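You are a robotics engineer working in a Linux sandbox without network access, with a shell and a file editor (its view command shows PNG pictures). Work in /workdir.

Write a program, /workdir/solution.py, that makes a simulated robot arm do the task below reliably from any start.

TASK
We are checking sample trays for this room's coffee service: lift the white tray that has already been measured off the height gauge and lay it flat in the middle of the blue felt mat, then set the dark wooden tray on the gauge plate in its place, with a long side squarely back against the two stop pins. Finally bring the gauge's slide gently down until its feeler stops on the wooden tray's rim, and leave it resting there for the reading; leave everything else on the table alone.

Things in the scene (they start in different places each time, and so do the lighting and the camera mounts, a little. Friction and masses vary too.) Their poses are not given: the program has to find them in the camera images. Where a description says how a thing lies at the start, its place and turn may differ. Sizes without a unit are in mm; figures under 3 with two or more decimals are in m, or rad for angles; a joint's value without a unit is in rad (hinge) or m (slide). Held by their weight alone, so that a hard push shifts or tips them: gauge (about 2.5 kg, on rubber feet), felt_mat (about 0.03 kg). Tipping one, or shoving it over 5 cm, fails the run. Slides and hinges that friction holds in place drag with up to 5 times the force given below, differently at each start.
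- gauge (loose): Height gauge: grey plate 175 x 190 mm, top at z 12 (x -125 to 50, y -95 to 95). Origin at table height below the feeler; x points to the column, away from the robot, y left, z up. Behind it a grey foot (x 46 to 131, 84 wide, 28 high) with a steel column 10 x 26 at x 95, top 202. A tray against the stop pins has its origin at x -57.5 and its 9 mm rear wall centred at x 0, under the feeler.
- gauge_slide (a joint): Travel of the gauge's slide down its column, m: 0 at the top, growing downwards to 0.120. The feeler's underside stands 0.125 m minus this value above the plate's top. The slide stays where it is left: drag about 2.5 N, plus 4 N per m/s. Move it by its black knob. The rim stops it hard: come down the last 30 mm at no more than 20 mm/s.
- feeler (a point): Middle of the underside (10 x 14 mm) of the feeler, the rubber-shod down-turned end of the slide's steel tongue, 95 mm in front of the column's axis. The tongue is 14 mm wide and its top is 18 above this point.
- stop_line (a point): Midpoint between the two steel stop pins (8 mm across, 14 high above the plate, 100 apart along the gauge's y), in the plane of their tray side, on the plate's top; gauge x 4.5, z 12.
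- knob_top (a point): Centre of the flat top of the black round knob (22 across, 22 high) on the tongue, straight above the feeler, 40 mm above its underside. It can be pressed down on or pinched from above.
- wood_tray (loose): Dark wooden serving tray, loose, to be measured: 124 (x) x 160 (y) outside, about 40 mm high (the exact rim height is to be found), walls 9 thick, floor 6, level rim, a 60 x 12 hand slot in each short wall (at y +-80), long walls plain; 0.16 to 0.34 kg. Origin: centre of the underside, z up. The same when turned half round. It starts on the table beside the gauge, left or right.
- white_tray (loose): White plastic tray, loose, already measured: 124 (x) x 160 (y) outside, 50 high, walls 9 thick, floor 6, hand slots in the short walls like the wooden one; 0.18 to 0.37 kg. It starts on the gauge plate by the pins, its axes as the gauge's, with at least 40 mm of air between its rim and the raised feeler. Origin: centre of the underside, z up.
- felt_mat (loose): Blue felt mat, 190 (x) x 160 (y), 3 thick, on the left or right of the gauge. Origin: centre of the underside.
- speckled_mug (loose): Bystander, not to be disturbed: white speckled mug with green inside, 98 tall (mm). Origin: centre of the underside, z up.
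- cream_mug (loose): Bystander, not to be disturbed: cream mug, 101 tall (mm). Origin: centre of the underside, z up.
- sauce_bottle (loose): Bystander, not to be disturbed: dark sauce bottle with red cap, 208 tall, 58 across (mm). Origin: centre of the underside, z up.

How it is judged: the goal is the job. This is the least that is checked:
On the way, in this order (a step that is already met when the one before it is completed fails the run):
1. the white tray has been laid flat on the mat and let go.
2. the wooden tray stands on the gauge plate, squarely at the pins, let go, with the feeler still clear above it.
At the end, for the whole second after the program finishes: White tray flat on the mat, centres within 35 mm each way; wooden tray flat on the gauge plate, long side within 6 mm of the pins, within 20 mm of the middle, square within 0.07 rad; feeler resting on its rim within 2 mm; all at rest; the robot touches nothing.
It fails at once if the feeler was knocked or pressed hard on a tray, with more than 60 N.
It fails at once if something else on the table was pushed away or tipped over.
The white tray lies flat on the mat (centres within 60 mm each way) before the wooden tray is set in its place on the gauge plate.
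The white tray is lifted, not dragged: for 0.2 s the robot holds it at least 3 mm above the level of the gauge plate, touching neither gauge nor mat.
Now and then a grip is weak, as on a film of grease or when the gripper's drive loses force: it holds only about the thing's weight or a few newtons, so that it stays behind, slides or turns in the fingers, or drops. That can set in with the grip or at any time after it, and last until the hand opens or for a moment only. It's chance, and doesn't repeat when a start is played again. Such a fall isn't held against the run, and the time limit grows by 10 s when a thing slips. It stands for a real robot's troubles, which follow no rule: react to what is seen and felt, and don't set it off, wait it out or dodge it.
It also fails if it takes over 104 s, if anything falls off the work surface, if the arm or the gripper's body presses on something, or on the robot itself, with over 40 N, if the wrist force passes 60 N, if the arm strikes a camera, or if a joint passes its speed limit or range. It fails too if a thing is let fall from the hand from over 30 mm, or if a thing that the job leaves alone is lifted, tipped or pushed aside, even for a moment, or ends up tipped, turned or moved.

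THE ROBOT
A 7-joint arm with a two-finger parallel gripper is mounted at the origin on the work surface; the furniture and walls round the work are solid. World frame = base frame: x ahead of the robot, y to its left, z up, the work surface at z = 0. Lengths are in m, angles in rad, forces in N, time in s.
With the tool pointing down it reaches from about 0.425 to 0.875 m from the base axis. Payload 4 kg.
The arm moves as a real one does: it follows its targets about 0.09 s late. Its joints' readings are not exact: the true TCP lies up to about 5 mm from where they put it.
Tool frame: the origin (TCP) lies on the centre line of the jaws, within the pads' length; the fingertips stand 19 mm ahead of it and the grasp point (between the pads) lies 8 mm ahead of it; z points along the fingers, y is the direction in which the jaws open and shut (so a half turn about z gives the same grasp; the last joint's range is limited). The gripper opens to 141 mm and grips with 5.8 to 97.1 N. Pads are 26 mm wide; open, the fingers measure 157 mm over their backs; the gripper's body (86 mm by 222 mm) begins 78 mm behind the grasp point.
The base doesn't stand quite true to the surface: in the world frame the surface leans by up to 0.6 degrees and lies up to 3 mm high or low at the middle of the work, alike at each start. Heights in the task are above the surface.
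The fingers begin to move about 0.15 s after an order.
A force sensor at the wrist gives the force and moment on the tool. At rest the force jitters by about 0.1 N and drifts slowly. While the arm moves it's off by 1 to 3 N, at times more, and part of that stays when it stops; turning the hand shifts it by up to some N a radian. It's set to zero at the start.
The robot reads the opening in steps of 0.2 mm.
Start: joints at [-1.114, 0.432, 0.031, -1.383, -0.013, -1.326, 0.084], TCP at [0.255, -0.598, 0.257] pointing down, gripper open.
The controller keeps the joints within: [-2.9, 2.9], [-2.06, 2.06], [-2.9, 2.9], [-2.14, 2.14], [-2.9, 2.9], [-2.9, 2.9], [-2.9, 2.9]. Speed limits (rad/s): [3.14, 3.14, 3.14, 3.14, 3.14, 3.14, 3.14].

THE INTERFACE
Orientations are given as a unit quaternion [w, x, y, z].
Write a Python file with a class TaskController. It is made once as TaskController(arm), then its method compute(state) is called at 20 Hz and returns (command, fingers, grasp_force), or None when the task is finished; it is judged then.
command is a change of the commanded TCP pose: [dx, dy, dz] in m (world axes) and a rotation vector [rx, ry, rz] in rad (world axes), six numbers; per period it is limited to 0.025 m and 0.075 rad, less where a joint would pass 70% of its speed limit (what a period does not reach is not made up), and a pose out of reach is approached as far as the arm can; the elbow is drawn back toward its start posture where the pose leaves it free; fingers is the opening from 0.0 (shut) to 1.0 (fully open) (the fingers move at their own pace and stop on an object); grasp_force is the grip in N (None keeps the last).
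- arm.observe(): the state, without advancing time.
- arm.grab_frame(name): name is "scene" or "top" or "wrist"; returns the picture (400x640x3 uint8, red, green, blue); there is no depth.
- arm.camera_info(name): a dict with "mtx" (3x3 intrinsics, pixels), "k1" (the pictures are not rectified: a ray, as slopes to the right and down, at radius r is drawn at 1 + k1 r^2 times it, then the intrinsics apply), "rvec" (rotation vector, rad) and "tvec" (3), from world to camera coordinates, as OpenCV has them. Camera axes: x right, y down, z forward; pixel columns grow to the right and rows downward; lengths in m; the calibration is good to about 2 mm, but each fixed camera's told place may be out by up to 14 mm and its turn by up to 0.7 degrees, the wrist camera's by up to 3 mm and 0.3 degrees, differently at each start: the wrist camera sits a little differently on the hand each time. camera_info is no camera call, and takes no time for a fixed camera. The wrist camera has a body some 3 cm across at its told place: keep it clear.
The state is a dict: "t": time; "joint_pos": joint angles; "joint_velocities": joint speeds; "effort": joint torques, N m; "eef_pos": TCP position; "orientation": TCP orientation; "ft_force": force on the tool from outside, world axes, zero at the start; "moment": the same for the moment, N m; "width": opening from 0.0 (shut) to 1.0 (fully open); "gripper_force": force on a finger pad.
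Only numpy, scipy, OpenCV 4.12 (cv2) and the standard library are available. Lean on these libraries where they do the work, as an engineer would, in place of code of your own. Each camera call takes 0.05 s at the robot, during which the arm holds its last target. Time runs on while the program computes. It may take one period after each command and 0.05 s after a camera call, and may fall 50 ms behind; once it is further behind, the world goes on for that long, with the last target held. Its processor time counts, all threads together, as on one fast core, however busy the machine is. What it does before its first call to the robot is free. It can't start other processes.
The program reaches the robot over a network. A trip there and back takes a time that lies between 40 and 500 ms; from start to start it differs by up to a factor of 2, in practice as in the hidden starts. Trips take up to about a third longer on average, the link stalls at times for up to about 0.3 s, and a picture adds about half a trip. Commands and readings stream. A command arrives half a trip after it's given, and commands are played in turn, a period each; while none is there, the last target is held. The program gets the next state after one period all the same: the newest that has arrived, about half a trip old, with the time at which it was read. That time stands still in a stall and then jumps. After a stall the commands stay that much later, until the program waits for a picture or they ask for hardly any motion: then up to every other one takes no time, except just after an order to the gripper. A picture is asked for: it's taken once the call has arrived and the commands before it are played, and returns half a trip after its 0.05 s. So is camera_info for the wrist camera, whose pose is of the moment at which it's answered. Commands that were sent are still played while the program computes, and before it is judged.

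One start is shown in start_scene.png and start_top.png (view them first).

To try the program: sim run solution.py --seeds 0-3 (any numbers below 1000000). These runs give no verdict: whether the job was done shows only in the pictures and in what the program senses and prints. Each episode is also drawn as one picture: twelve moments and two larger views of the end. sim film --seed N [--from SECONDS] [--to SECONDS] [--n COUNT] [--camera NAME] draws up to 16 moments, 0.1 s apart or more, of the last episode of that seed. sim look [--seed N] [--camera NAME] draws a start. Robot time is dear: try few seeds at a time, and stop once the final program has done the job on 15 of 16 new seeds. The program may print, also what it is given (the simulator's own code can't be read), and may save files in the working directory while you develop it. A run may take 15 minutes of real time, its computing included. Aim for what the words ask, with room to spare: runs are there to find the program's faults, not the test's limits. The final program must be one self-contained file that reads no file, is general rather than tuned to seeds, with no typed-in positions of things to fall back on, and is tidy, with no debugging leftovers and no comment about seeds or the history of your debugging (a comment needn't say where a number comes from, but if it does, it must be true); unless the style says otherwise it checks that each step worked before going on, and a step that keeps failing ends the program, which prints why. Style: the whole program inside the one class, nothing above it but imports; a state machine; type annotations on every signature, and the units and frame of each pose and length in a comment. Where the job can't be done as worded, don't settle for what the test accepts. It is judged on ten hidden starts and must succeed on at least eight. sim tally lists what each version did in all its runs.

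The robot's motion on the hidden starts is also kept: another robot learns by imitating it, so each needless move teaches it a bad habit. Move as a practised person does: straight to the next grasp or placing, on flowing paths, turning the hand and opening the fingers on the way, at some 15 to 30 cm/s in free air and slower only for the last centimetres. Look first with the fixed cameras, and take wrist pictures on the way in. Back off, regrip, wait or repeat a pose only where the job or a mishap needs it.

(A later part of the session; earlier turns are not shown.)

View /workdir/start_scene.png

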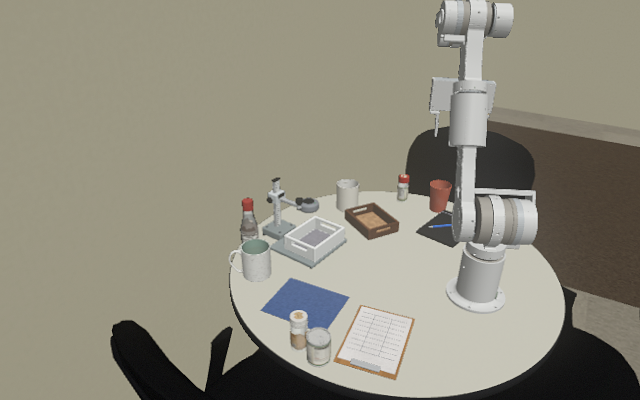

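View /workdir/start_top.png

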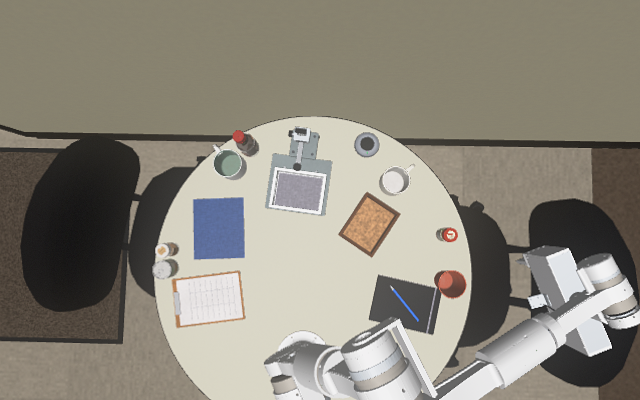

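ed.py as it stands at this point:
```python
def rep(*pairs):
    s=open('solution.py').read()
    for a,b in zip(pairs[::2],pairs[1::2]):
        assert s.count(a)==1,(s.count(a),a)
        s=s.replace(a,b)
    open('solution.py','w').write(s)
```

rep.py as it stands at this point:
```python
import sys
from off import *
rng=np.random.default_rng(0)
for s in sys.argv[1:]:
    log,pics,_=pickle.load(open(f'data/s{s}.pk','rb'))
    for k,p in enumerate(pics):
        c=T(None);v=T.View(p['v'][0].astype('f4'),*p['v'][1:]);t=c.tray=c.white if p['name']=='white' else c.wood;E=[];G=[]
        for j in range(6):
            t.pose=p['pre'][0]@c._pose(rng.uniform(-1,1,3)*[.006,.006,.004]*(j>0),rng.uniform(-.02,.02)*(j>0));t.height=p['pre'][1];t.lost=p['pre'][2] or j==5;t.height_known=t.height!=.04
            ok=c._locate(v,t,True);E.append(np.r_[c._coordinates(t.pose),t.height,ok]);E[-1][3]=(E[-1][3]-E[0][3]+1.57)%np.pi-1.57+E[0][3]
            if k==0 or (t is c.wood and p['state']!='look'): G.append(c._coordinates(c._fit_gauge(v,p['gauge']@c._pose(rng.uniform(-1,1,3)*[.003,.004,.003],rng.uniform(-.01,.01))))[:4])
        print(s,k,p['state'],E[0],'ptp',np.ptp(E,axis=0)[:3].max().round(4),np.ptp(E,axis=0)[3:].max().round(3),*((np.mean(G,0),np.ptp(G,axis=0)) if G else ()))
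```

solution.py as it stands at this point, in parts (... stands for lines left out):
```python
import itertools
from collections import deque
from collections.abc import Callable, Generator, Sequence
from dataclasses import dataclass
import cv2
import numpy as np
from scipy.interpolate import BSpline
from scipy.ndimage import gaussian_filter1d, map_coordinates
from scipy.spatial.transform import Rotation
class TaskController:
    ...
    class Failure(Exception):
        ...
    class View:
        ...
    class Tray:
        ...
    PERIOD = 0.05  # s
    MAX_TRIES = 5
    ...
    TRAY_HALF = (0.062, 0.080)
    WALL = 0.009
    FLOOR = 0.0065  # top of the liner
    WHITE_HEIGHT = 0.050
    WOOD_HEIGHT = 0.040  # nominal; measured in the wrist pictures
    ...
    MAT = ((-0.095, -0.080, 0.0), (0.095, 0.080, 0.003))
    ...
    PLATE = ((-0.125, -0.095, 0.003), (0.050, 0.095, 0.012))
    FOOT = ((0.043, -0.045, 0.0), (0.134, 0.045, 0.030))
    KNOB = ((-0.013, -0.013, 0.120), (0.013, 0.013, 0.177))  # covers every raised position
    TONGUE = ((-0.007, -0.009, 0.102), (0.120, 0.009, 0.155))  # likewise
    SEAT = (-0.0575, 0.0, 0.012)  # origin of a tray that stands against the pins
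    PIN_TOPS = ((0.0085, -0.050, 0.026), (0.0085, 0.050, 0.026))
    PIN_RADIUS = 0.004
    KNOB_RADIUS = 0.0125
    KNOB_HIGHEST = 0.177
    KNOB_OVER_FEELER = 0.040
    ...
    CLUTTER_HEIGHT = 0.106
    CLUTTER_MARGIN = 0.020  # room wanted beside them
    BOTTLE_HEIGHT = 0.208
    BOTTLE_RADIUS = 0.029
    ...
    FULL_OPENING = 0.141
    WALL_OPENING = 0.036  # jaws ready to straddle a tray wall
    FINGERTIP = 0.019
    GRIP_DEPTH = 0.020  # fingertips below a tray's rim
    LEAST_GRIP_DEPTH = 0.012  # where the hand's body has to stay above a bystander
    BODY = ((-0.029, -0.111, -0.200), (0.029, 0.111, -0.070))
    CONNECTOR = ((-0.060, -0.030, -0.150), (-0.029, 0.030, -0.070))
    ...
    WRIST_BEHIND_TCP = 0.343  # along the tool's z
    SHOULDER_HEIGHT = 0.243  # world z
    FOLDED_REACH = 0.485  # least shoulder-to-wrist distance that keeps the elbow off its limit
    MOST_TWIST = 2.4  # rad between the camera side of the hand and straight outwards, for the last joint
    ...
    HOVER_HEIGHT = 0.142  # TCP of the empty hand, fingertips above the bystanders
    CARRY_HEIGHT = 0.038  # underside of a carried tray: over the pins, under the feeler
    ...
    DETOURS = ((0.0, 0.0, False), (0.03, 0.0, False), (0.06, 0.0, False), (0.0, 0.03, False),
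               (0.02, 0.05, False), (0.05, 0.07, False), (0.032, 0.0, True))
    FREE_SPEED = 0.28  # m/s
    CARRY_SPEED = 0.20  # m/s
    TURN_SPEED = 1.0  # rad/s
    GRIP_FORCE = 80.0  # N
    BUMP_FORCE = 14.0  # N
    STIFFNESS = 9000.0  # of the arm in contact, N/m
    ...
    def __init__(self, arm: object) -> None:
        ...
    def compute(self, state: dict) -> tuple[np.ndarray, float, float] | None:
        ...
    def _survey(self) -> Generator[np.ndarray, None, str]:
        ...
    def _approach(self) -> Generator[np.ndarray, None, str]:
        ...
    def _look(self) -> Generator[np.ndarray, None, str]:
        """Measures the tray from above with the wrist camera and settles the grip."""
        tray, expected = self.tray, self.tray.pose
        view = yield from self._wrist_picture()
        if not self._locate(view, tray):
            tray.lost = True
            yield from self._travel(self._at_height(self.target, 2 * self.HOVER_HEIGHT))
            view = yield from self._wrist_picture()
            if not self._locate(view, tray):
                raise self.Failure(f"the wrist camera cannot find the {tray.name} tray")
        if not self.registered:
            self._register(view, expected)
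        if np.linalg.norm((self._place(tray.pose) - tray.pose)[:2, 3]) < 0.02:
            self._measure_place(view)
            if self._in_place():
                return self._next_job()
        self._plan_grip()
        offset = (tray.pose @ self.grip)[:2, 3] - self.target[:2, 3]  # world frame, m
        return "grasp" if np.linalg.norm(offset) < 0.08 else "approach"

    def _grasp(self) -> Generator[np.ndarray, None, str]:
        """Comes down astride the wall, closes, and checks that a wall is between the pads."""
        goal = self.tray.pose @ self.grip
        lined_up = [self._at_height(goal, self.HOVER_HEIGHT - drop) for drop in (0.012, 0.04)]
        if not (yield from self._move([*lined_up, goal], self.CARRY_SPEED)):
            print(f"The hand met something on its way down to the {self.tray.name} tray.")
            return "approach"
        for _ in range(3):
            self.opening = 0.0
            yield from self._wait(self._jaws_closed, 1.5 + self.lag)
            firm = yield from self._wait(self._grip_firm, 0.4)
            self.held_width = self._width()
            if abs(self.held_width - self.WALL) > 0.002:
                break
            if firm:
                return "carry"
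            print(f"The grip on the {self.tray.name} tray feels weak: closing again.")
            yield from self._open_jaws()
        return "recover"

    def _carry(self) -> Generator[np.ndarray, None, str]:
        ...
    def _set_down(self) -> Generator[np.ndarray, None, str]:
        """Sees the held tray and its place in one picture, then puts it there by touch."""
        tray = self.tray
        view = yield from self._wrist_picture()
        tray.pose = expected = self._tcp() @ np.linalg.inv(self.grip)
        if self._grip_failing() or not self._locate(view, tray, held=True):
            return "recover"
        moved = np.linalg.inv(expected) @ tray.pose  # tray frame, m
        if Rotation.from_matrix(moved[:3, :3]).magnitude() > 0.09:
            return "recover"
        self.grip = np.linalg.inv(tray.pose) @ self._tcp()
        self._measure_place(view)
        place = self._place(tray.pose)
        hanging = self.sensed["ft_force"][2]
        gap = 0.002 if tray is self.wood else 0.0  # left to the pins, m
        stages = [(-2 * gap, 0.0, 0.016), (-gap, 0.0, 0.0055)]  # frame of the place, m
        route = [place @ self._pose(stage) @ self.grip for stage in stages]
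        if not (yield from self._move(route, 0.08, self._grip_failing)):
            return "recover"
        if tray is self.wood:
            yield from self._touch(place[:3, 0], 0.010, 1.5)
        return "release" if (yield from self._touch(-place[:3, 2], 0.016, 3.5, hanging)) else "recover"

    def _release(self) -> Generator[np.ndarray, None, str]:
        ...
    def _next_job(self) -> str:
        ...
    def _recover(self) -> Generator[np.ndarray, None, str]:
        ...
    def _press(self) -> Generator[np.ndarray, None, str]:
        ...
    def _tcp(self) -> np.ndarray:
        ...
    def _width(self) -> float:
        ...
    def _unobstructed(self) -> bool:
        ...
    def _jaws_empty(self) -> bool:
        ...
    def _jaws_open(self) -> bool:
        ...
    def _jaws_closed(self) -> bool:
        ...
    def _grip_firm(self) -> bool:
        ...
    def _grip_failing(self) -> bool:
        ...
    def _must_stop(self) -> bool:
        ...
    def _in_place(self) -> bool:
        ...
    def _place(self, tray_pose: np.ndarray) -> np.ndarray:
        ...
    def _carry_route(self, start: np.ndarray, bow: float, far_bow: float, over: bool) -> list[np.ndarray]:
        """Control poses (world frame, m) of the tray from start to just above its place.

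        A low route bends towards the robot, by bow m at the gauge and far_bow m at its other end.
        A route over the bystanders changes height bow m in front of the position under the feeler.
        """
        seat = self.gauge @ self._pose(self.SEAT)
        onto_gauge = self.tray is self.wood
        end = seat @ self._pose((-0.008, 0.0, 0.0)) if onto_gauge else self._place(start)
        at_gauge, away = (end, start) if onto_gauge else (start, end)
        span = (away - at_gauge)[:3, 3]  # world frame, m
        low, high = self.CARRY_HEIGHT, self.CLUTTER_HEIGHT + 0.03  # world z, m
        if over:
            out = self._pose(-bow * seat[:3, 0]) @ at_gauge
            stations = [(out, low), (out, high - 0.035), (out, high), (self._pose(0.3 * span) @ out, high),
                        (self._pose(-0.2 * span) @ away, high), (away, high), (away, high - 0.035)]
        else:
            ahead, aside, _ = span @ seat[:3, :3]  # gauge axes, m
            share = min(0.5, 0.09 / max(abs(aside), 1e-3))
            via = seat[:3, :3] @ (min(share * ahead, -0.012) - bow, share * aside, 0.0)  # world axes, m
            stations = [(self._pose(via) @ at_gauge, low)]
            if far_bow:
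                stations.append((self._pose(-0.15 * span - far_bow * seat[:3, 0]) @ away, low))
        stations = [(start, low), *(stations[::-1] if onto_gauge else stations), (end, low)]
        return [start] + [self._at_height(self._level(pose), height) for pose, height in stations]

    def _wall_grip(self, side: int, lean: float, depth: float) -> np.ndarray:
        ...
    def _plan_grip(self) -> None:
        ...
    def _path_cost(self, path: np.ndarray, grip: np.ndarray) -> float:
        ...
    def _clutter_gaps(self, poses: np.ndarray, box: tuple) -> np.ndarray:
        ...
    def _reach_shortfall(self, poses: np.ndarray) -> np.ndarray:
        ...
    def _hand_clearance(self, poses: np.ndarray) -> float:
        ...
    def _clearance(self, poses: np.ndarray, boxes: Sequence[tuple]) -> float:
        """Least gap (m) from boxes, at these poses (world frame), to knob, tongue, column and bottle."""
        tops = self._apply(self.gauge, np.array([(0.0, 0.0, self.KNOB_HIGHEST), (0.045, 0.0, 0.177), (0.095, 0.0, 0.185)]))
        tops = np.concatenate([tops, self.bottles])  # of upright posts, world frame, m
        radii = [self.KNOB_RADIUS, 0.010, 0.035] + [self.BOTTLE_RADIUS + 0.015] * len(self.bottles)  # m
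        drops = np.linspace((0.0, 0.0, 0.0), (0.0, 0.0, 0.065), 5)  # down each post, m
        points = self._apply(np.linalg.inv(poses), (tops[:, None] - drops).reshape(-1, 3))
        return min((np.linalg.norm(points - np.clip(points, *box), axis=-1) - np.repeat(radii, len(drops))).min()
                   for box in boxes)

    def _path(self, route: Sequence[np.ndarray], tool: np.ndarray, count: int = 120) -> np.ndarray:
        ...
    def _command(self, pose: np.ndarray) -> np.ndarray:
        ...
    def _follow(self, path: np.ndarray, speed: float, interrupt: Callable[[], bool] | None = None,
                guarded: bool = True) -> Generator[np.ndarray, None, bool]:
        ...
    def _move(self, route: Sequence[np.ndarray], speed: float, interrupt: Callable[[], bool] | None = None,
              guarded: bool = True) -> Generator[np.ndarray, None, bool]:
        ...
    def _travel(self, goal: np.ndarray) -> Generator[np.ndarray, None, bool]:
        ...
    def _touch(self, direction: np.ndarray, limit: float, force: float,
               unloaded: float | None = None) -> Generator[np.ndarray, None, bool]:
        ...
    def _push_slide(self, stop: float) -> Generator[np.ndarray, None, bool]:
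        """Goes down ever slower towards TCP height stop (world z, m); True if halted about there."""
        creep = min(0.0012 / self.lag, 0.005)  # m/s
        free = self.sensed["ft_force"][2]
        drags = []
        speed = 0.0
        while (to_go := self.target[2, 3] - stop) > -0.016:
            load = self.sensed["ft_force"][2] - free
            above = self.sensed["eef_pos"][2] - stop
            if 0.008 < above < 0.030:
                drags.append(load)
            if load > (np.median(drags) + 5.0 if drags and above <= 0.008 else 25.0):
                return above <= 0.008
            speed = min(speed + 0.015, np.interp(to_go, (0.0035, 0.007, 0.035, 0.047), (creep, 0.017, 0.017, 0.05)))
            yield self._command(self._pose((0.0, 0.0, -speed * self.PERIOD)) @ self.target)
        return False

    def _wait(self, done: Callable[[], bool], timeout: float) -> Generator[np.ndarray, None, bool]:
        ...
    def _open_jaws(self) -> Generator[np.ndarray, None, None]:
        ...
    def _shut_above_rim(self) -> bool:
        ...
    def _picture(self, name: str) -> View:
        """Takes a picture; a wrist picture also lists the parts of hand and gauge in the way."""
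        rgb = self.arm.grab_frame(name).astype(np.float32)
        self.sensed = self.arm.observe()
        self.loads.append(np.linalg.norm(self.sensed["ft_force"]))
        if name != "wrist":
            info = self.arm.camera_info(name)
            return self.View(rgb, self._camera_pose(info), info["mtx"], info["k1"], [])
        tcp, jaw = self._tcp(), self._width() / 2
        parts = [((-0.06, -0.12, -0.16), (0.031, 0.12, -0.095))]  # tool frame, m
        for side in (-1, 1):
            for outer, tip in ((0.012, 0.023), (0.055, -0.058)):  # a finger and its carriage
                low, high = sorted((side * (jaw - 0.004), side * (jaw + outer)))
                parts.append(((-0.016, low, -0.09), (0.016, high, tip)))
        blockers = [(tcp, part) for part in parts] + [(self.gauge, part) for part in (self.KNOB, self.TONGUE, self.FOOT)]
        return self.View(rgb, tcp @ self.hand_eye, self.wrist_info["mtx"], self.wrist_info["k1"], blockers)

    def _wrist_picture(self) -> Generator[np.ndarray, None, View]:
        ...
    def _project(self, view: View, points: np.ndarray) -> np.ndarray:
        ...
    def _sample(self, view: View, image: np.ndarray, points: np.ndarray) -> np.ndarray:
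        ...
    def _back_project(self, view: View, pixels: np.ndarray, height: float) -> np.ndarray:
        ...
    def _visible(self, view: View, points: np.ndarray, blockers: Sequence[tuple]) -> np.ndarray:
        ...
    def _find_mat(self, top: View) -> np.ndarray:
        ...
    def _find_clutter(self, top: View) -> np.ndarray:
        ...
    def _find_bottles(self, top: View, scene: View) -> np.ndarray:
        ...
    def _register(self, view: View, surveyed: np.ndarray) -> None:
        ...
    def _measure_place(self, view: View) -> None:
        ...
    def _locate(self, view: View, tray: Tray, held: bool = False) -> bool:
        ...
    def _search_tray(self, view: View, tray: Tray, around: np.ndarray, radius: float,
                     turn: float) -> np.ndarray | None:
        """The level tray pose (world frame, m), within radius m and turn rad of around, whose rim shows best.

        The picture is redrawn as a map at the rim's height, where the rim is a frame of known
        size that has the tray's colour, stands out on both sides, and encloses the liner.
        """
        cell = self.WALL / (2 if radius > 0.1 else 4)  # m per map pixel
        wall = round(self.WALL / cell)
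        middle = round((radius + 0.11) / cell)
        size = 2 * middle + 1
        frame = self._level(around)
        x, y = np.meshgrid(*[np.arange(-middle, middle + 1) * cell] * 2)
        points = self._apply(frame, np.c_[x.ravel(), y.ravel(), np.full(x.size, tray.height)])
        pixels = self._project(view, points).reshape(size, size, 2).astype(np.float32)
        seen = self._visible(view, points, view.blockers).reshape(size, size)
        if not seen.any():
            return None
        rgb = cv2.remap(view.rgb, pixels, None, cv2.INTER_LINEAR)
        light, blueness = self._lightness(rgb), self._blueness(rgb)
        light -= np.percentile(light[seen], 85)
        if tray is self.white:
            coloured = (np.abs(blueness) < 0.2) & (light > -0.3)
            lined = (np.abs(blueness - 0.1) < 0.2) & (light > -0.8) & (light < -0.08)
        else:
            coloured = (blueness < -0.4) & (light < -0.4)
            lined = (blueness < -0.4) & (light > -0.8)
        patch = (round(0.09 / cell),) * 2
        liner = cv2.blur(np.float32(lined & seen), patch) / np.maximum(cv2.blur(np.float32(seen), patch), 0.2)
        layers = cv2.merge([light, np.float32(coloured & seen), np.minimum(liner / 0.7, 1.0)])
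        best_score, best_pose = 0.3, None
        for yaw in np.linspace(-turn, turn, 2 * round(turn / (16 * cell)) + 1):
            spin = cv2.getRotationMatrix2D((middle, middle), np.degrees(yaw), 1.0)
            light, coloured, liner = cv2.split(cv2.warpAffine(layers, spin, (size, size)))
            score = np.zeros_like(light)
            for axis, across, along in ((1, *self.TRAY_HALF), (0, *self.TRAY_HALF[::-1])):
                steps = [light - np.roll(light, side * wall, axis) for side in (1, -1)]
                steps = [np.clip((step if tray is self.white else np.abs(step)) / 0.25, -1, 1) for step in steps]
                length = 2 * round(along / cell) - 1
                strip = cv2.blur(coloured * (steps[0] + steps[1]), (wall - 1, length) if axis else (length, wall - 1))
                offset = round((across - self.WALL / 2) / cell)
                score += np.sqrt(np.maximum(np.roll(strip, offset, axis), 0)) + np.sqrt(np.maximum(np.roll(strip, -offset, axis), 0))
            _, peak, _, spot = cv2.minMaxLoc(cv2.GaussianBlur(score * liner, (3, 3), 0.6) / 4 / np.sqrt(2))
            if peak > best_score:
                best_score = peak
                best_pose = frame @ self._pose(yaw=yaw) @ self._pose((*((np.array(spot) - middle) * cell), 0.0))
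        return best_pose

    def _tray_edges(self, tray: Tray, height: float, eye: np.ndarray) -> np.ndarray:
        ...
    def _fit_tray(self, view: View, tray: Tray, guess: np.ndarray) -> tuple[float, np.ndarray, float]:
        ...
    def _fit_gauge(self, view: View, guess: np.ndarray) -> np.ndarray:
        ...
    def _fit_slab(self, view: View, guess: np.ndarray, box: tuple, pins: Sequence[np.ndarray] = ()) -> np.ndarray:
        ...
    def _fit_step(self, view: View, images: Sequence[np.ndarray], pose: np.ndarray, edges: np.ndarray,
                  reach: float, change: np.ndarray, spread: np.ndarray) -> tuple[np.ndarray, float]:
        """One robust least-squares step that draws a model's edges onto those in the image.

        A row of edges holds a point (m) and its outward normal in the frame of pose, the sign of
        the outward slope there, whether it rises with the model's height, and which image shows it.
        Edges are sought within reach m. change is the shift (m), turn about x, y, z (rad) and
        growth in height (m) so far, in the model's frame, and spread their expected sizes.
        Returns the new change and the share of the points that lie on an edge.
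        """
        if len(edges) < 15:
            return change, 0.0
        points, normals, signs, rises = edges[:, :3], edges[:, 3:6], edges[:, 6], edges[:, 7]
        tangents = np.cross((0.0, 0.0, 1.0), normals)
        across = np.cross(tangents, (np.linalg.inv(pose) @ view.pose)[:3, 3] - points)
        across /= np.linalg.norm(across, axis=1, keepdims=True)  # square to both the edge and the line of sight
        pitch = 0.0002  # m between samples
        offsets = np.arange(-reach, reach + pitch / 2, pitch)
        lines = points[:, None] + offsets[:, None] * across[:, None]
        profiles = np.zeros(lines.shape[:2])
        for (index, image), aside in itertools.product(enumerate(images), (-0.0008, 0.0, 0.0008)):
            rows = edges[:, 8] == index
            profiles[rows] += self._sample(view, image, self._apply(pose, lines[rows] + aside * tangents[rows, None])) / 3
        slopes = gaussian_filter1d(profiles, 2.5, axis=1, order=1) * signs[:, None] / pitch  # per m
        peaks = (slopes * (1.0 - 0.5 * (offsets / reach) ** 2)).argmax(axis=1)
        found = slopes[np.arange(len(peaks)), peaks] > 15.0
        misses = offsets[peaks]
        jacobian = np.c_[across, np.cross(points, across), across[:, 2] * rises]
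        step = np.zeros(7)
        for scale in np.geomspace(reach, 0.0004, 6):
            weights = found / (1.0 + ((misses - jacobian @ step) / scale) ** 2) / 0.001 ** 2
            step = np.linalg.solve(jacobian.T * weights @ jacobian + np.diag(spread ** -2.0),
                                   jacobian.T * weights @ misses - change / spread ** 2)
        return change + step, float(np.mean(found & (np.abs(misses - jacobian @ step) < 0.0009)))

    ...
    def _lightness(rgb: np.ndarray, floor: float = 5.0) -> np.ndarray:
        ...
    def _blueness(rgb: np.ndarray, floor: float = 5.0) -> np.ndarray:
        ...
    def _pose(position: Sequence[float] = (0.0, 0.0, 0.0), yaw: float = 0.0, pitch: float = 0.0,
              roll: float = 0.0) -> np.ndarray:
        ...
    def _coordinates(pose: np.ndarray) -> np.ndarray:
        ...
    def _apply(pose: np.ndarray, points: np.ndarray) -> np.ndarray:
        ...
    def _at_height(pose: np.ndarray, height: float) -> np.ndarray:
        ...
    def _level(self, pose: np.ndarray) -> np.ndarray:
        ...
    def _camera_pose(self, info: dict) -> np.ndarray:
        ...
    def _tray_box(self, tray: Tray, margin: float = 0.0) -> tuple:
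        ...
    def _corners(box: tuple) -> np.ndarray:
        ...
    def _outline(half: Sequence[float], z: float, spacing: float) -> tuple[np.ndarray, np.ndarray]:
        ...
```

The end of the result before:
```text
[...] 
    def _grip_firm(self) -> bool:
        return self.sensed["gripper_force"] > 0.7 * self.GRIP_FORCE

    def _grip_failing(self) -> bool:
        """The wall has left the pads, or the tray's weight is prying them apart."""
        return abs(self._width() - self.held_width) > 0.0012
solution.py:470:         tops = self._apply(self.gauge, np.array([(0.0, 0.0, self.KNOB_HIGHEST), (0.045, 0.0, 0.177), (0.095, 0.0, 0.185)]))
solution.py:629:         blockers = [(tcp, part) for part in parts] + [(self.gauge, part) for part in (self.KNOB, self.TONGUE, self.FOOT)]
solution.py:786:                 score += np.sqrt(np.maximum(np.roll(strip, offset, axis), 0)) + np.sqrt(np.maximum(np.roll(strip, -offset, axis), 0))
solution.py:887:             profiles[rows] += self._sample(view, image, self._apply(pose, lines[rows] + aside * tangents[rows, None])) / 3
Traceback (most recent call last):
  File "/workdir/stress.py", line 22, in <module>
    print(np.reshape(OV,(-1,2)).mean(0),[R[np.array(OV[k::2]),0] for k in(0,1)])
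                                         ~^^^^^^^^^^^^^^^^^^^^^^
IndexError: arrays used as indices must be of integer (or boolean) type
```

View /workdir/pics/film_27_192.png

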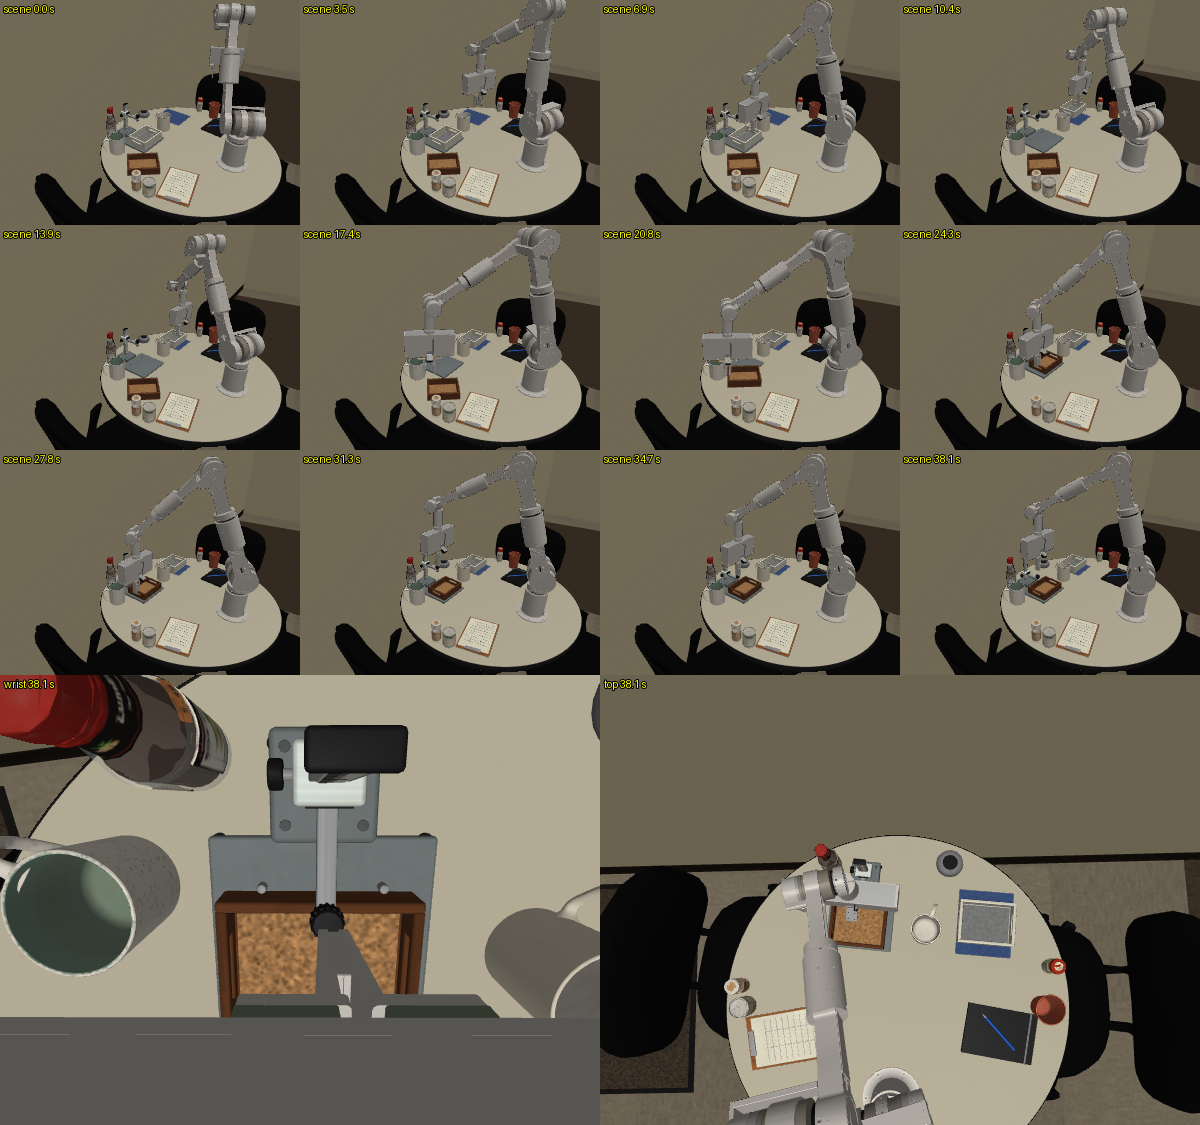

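```bash
cd /workdir; python3 - <<'E'
from ed import rep
rep('''        tops = self._apply(self.gauge, np.array([(0.0, 0.0, self.KNOB_HIGHEST), (0.045, 0.0, 0.177), (0.095, 0.0, 0.185)]))
        tops = np.concatenate([tops, self.bottles])  # of upright posts, world frame, m
''','''        posts = [(0.0, 0.0, self.KNOB_HIGHEST), (0.045, 0.0, self.KNOB_HIGHEST), (0.095, 0.0, 0.185)]  # gauge frame, m
        tops = np.concatenate([self._apply(self.gauge, np.array(posts)), self.bottles])  # world frame, m
''','''        blockers = [(tcp, part) for part in parts] + [(self''','''        blockers = [(tcp, part) for part in parts]
        blockers += [(self''',
'np.sqrt(np.maximum(np.roll(strip, offset, axis), 0)) + np.sqrt(np.maximum(np.roll(strip, -offset, axis), 0))','sum(np.sqrt(np.maximum(np.roll(strip, side * offset, axis), 0)) for side in (1, -1))',
'''            profiles[rows] += self._sample(view, image, self._apply(pose, lines[rows] + aside * tangents[rows, None])) / 3
''','''            line = self._apply(pose, lines[rows] + aside * tangents[rows, None])  # world frame, m
            profiles[rows] += self._sample(view, image, line) / 3
''','''        offset = (tray.pose @ self.grip)[:2, 3] - self.target[:2, 3]  # world frame, m
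        return "grasp" if np.linalg.norm(offset) < 0.08 else "approach"
''','''        above = self._at_height(tray.pose @ self.grip, self.HOVER_HEIGHT)  # world frame, m
        offset = self._coordinates(np.linalg.inv(self.target) @ above)  # tool frame, m and rad
        return "grasp" if np.linalg.norm(offset[:3]) < 0.08 and abs(offset[3]) < 0.5 else "approach"
''','''        goal = self.tray.pose @ self.grip
''','''        goal = self.tray.pose @ self.grip  # TCP, world frame, m
''','''        hanging = self.sensed["ft_force"][2]
''','''        hanging = self.sensed["ft_force"][2]  # N
''','''        place = self._place(tray.pose)
''','''        place = self._place(tray.pose)  # world frame, m
''','''        seat = self.gauge @ self._pose(self.SEAT)
''','''        seat = self.gauge @ self._pose(self.SEAT)  # world frame, m
''','''["eef_pos"][2] - stop
''','''["eef_pos"][2] - stop  # m
''')
E
sed -i 's/detour\[1\]/detour[2]/' stress.py; OPENBLAS_NUM_THREADS=1 python3 stress.py | tail -2 | cut -c1-60; sim run solution.py --seeds 1000-1007 | sed 's/(forces.*limit)//' | grep -v printed; sim tally | tail -2
```

```text
0.2230082419999988 0.03258071646370955
[0.0403 0.1855] [array([103., 157., 182., 192., 194.]), arra
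seed 1000: ran (37.69 s, 0.5 s of it while the program computed)
  peaks : {'wrist_N': 16.39, 'joint_speed': 0.28}
    The feeler rests on the rim, seen to be 40.2 mm high.
seed 1001: ran (39.36 s, 0.6 s of it while the program computed)
  peaks : {'wrist_N': 22.53, 'joint_speed': 0.29}
    The feeler rests on the rim, seen to be 40.3 mm high.
seed 1002: ran (39.27 s, 0.47 s of it while the program computed)
  peaks : {'wrist_N': 21.65, 'joint_speed': 0.39}
    The feeler rests on the rim, seen to be 40.6 mm high.
seed 1003: ran (39.13 s, 0.57 s of it while the program computed)
  peaks : {'wrist_N': 21.61, 'joint_speed': 0.2}
    The grip on the wooden tray failed: taking it again.
    The feeler rests on the rim, seen to be 40.5 mm high.
seed 1004: ran (38.26 s, 0.81 s of it while the program computed)
  peaks : {'wrist_N': 19.48, 'joint_speed': 0.21}
    The feeler rests on the rim, seen to be 40.5 mm high.
seed 1005: ran (37.08 s, 0.68 s of it while the program computed)
  peaks : {'wrist_N': 17.73, 'joint_speed': 0.23}
    The feeler rests on the rim, seen to be 39.8 mm high.
seed 1006: ran (33.26 s, 0.63 s of it while the program computed)
  peaks : {'wrist_N': 21.86, 'joint_speed': 0.26}
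    The feeler rests on the rim, seen to be 39.5 mm high.
seed 1007: ran (34.63 s, 0.44 s of it while the program computed)
  peaks : {'wrist_N': 22.28, 'joint_speed': 0.25}
    The feeler rests on the rim, seen to be 40.0 mm high.
seed 1000 drawn, picture: /workdir/pics/film_36_1000.png
seed 1001 drawn, picture: /workdir/pics/film_36_1001.png
seed 1002 drawn, picture: /workdir/pics/film_36_1002.png
seed 1003 drawn, picture: /workdir/pics/film_36_1003.png
seed 1004 drawn, picture: /workdir/pics/film_36_1004.png
seed 1005 drawn, picture: /workdir/pics/film_36_1005.png
seed 1006 drawn, picture: /workdir/pics/film_36_1006.png
seed 1007 drawn, picture: /workdir/pics/film_36_1007.png
8 run
version 7, dbg.py: 6 runs, on seeds 5,12,15,145,192,196; peak wrist force 19 N, highest fall 0 mm, largest shift of a thing to be left alone 0 mm
version 8, solution.py as it stands: 8 runs, on seeds 1000-1007; peak wrist force 22 N, highest fall 0 mm, largest shift of a thing to be left alone 0 mm
```

```bash
cd /workdir; sim run solution.py --seeds 1008-1015 | sed 's/(forces.*limit)//' | egrep -v 'printed|drawn'; sim tally | tail -1; python3 - <<'E'
import cv2,glob,numpy as np
o=[]
for s in range(1000,1016):
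    im=cv2.imread(glob.glob(f'pics/film_*_{s}.png')[0]);t=np.hstack([im[780:1020,195:455],im[810:1050,710:1090]]);cv2.putText(t,str(s),(5,20),0,.7,(255,0,255),2);o.append(t)
o+=[o[0]*0]*2
cv2.imwrite('v.png',np.vstack([np.hstack(o[i:i+3]) for i in range(0,18,3)]))
E
sim film --seed 1006 --from 33 --to 33.2 --n 1 --camera scene
```

View /workdir/v.png

```text
seed 1008: ran (37.99 s, 0.46 s of it while the program computed)
  peaks : {'wrist_N': 20.26, 'joint_speed': 0.46}
    The feeler rests on the rim, seen to be 40.5 mm high.
seed 1009: ran (34.17 s, 0.57 s of it while the program computed)
  peaks : {'wrist_N': 20.58, 'joint_speed': 0.19}
    The feeler rests on the rim, seen to be 40.3 mm high.
seed 1010: ran (36.99 s, 0.44 s of it while the program computed)
  peaks : {'wrist_N': 18.61, 'joint_speed': 0.18}
    The feeler rests on the rim, seen to be 39.1 mm high.
seed 1011: ran (32.97 s, 0.44 s of it while the program computed)
  peaks : {'wrist_N': 20.38, 'joint_speed': 0.22}
    The feeler rests on the rim, seen to be 40.6 mm high.
seed 1012: ran (42.15 s, 0.67 s of it while the program computed)
  peaks : {'wrist_N': 19.65, 'joint_speed': 0.41}
    The wooden tray is not quite in its place: taking it again.
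    The feeler rests on the rim, seen to be 40.1 mm high.
seed 1013: ran (36.88 s, 0.38 s of it while the program computed)
  peaks : {'wrist_N': 34.74, 'joint_speed': 0.25}
    The feeler rests on the rim, seen to be 39.7 mm high.
seed 1014: ran (35.81 s, 0.81 s of it while the program computed)
  peaks : {'wrist_N': 15.63, 'joint_speed': 0.33}
    The feeler rests on the rim, seen to be 40.2 mm high.
seed 1015: ran (37.32 s, 0.5 s of it while the program computed)
  peaks : {'wrist_N': 17.56, 'joint_speed': 0.22}
    The feeler rests on the rim, seen to be 40.9 mm high.
8 run
version 8, solution.py as it stands: 16 runs, on seeds 1000-1015; peak wrist force 35 N, highest fall 0 mm, largest shift of a thing to be left alone 0 mm
picture: /workdir/pics/part_1_1006.png
```

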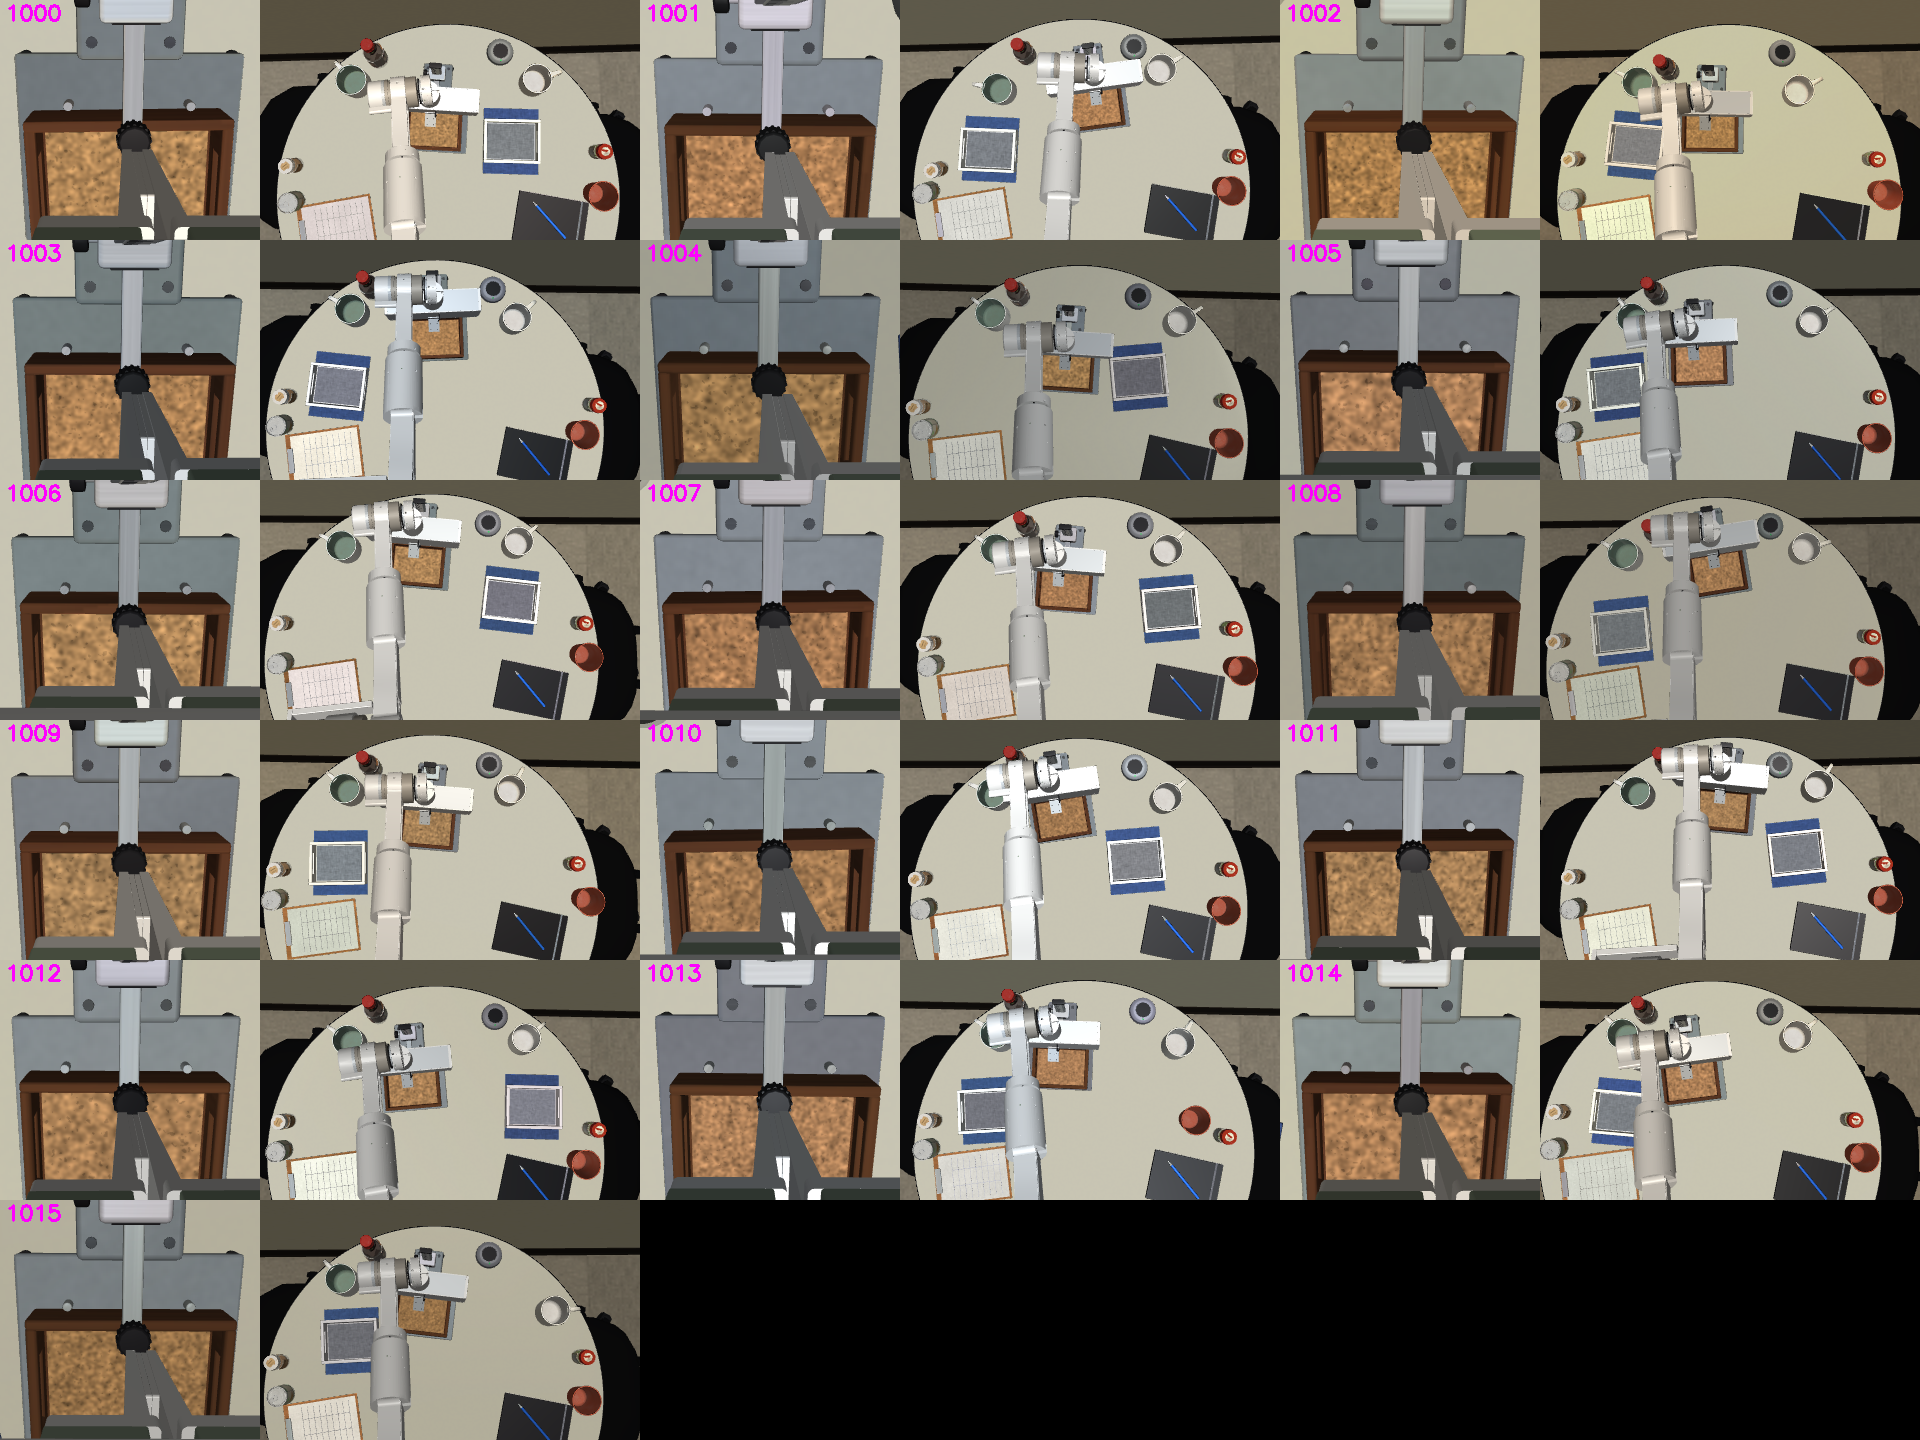

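```bash
cd /workdir; f=$(sim film --seed 1012 --from 18.5 --to 25 --n 9 --camera wrist | awk '{print $2}'); python3 - $f <<'E'
import cv2,sys,numpy as np
a=cv2.imread('pics/part_1_1006.png');b=cv2.imread(sys.argv[1]);print(a.shape,b.shape)
h=a.shape[0];a=a[int(.35*h):int(.75*h),int(.5*h):int(1.2*h)];k=b.shape[1]/a.shape[1]
cv2.imwrite('v.png',np.vstack([cv2.resize(a,(b.shape[1],int(a.shape[0]*k)),interpolation=cv2.INTER_CUBIC),b]))
E
grep -niE 'seed|debug|open\(' solution.py | grep -v jaws_open; head -14 solution.py
```

View /workdir/v.png

```text
(450, 1200, 3) (900, 1200, 3)
import itertools
from collections import deque
from collections.abc import Callable, Generator, Sequence
from dataclasses import dataclass

import cv2
import numpy as np
from scipy.interpolate import BSpline
from scipy.ndimage import gaussian_filter1d, map_coordinates
from scipy.spatial.transform import Rotation


class TaskController:
    """Swaps the trays on the height gauge and lowers the feeler onto the wooden one.
```

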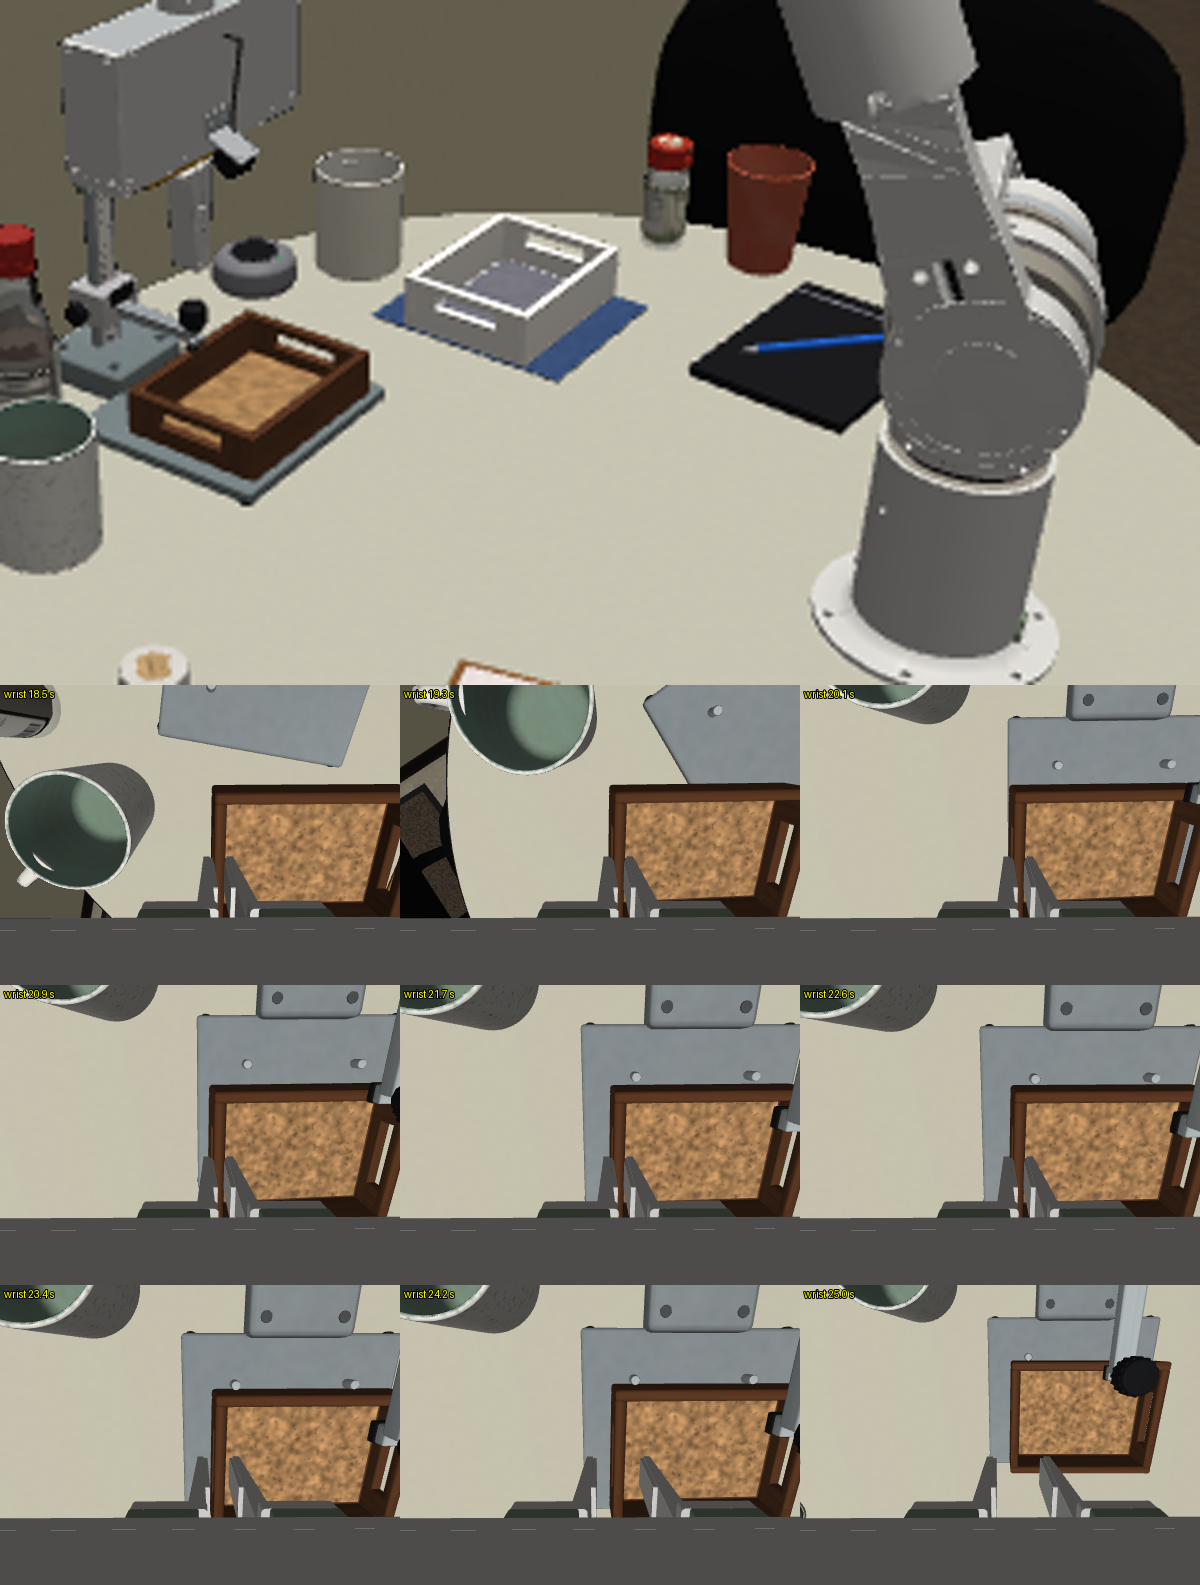

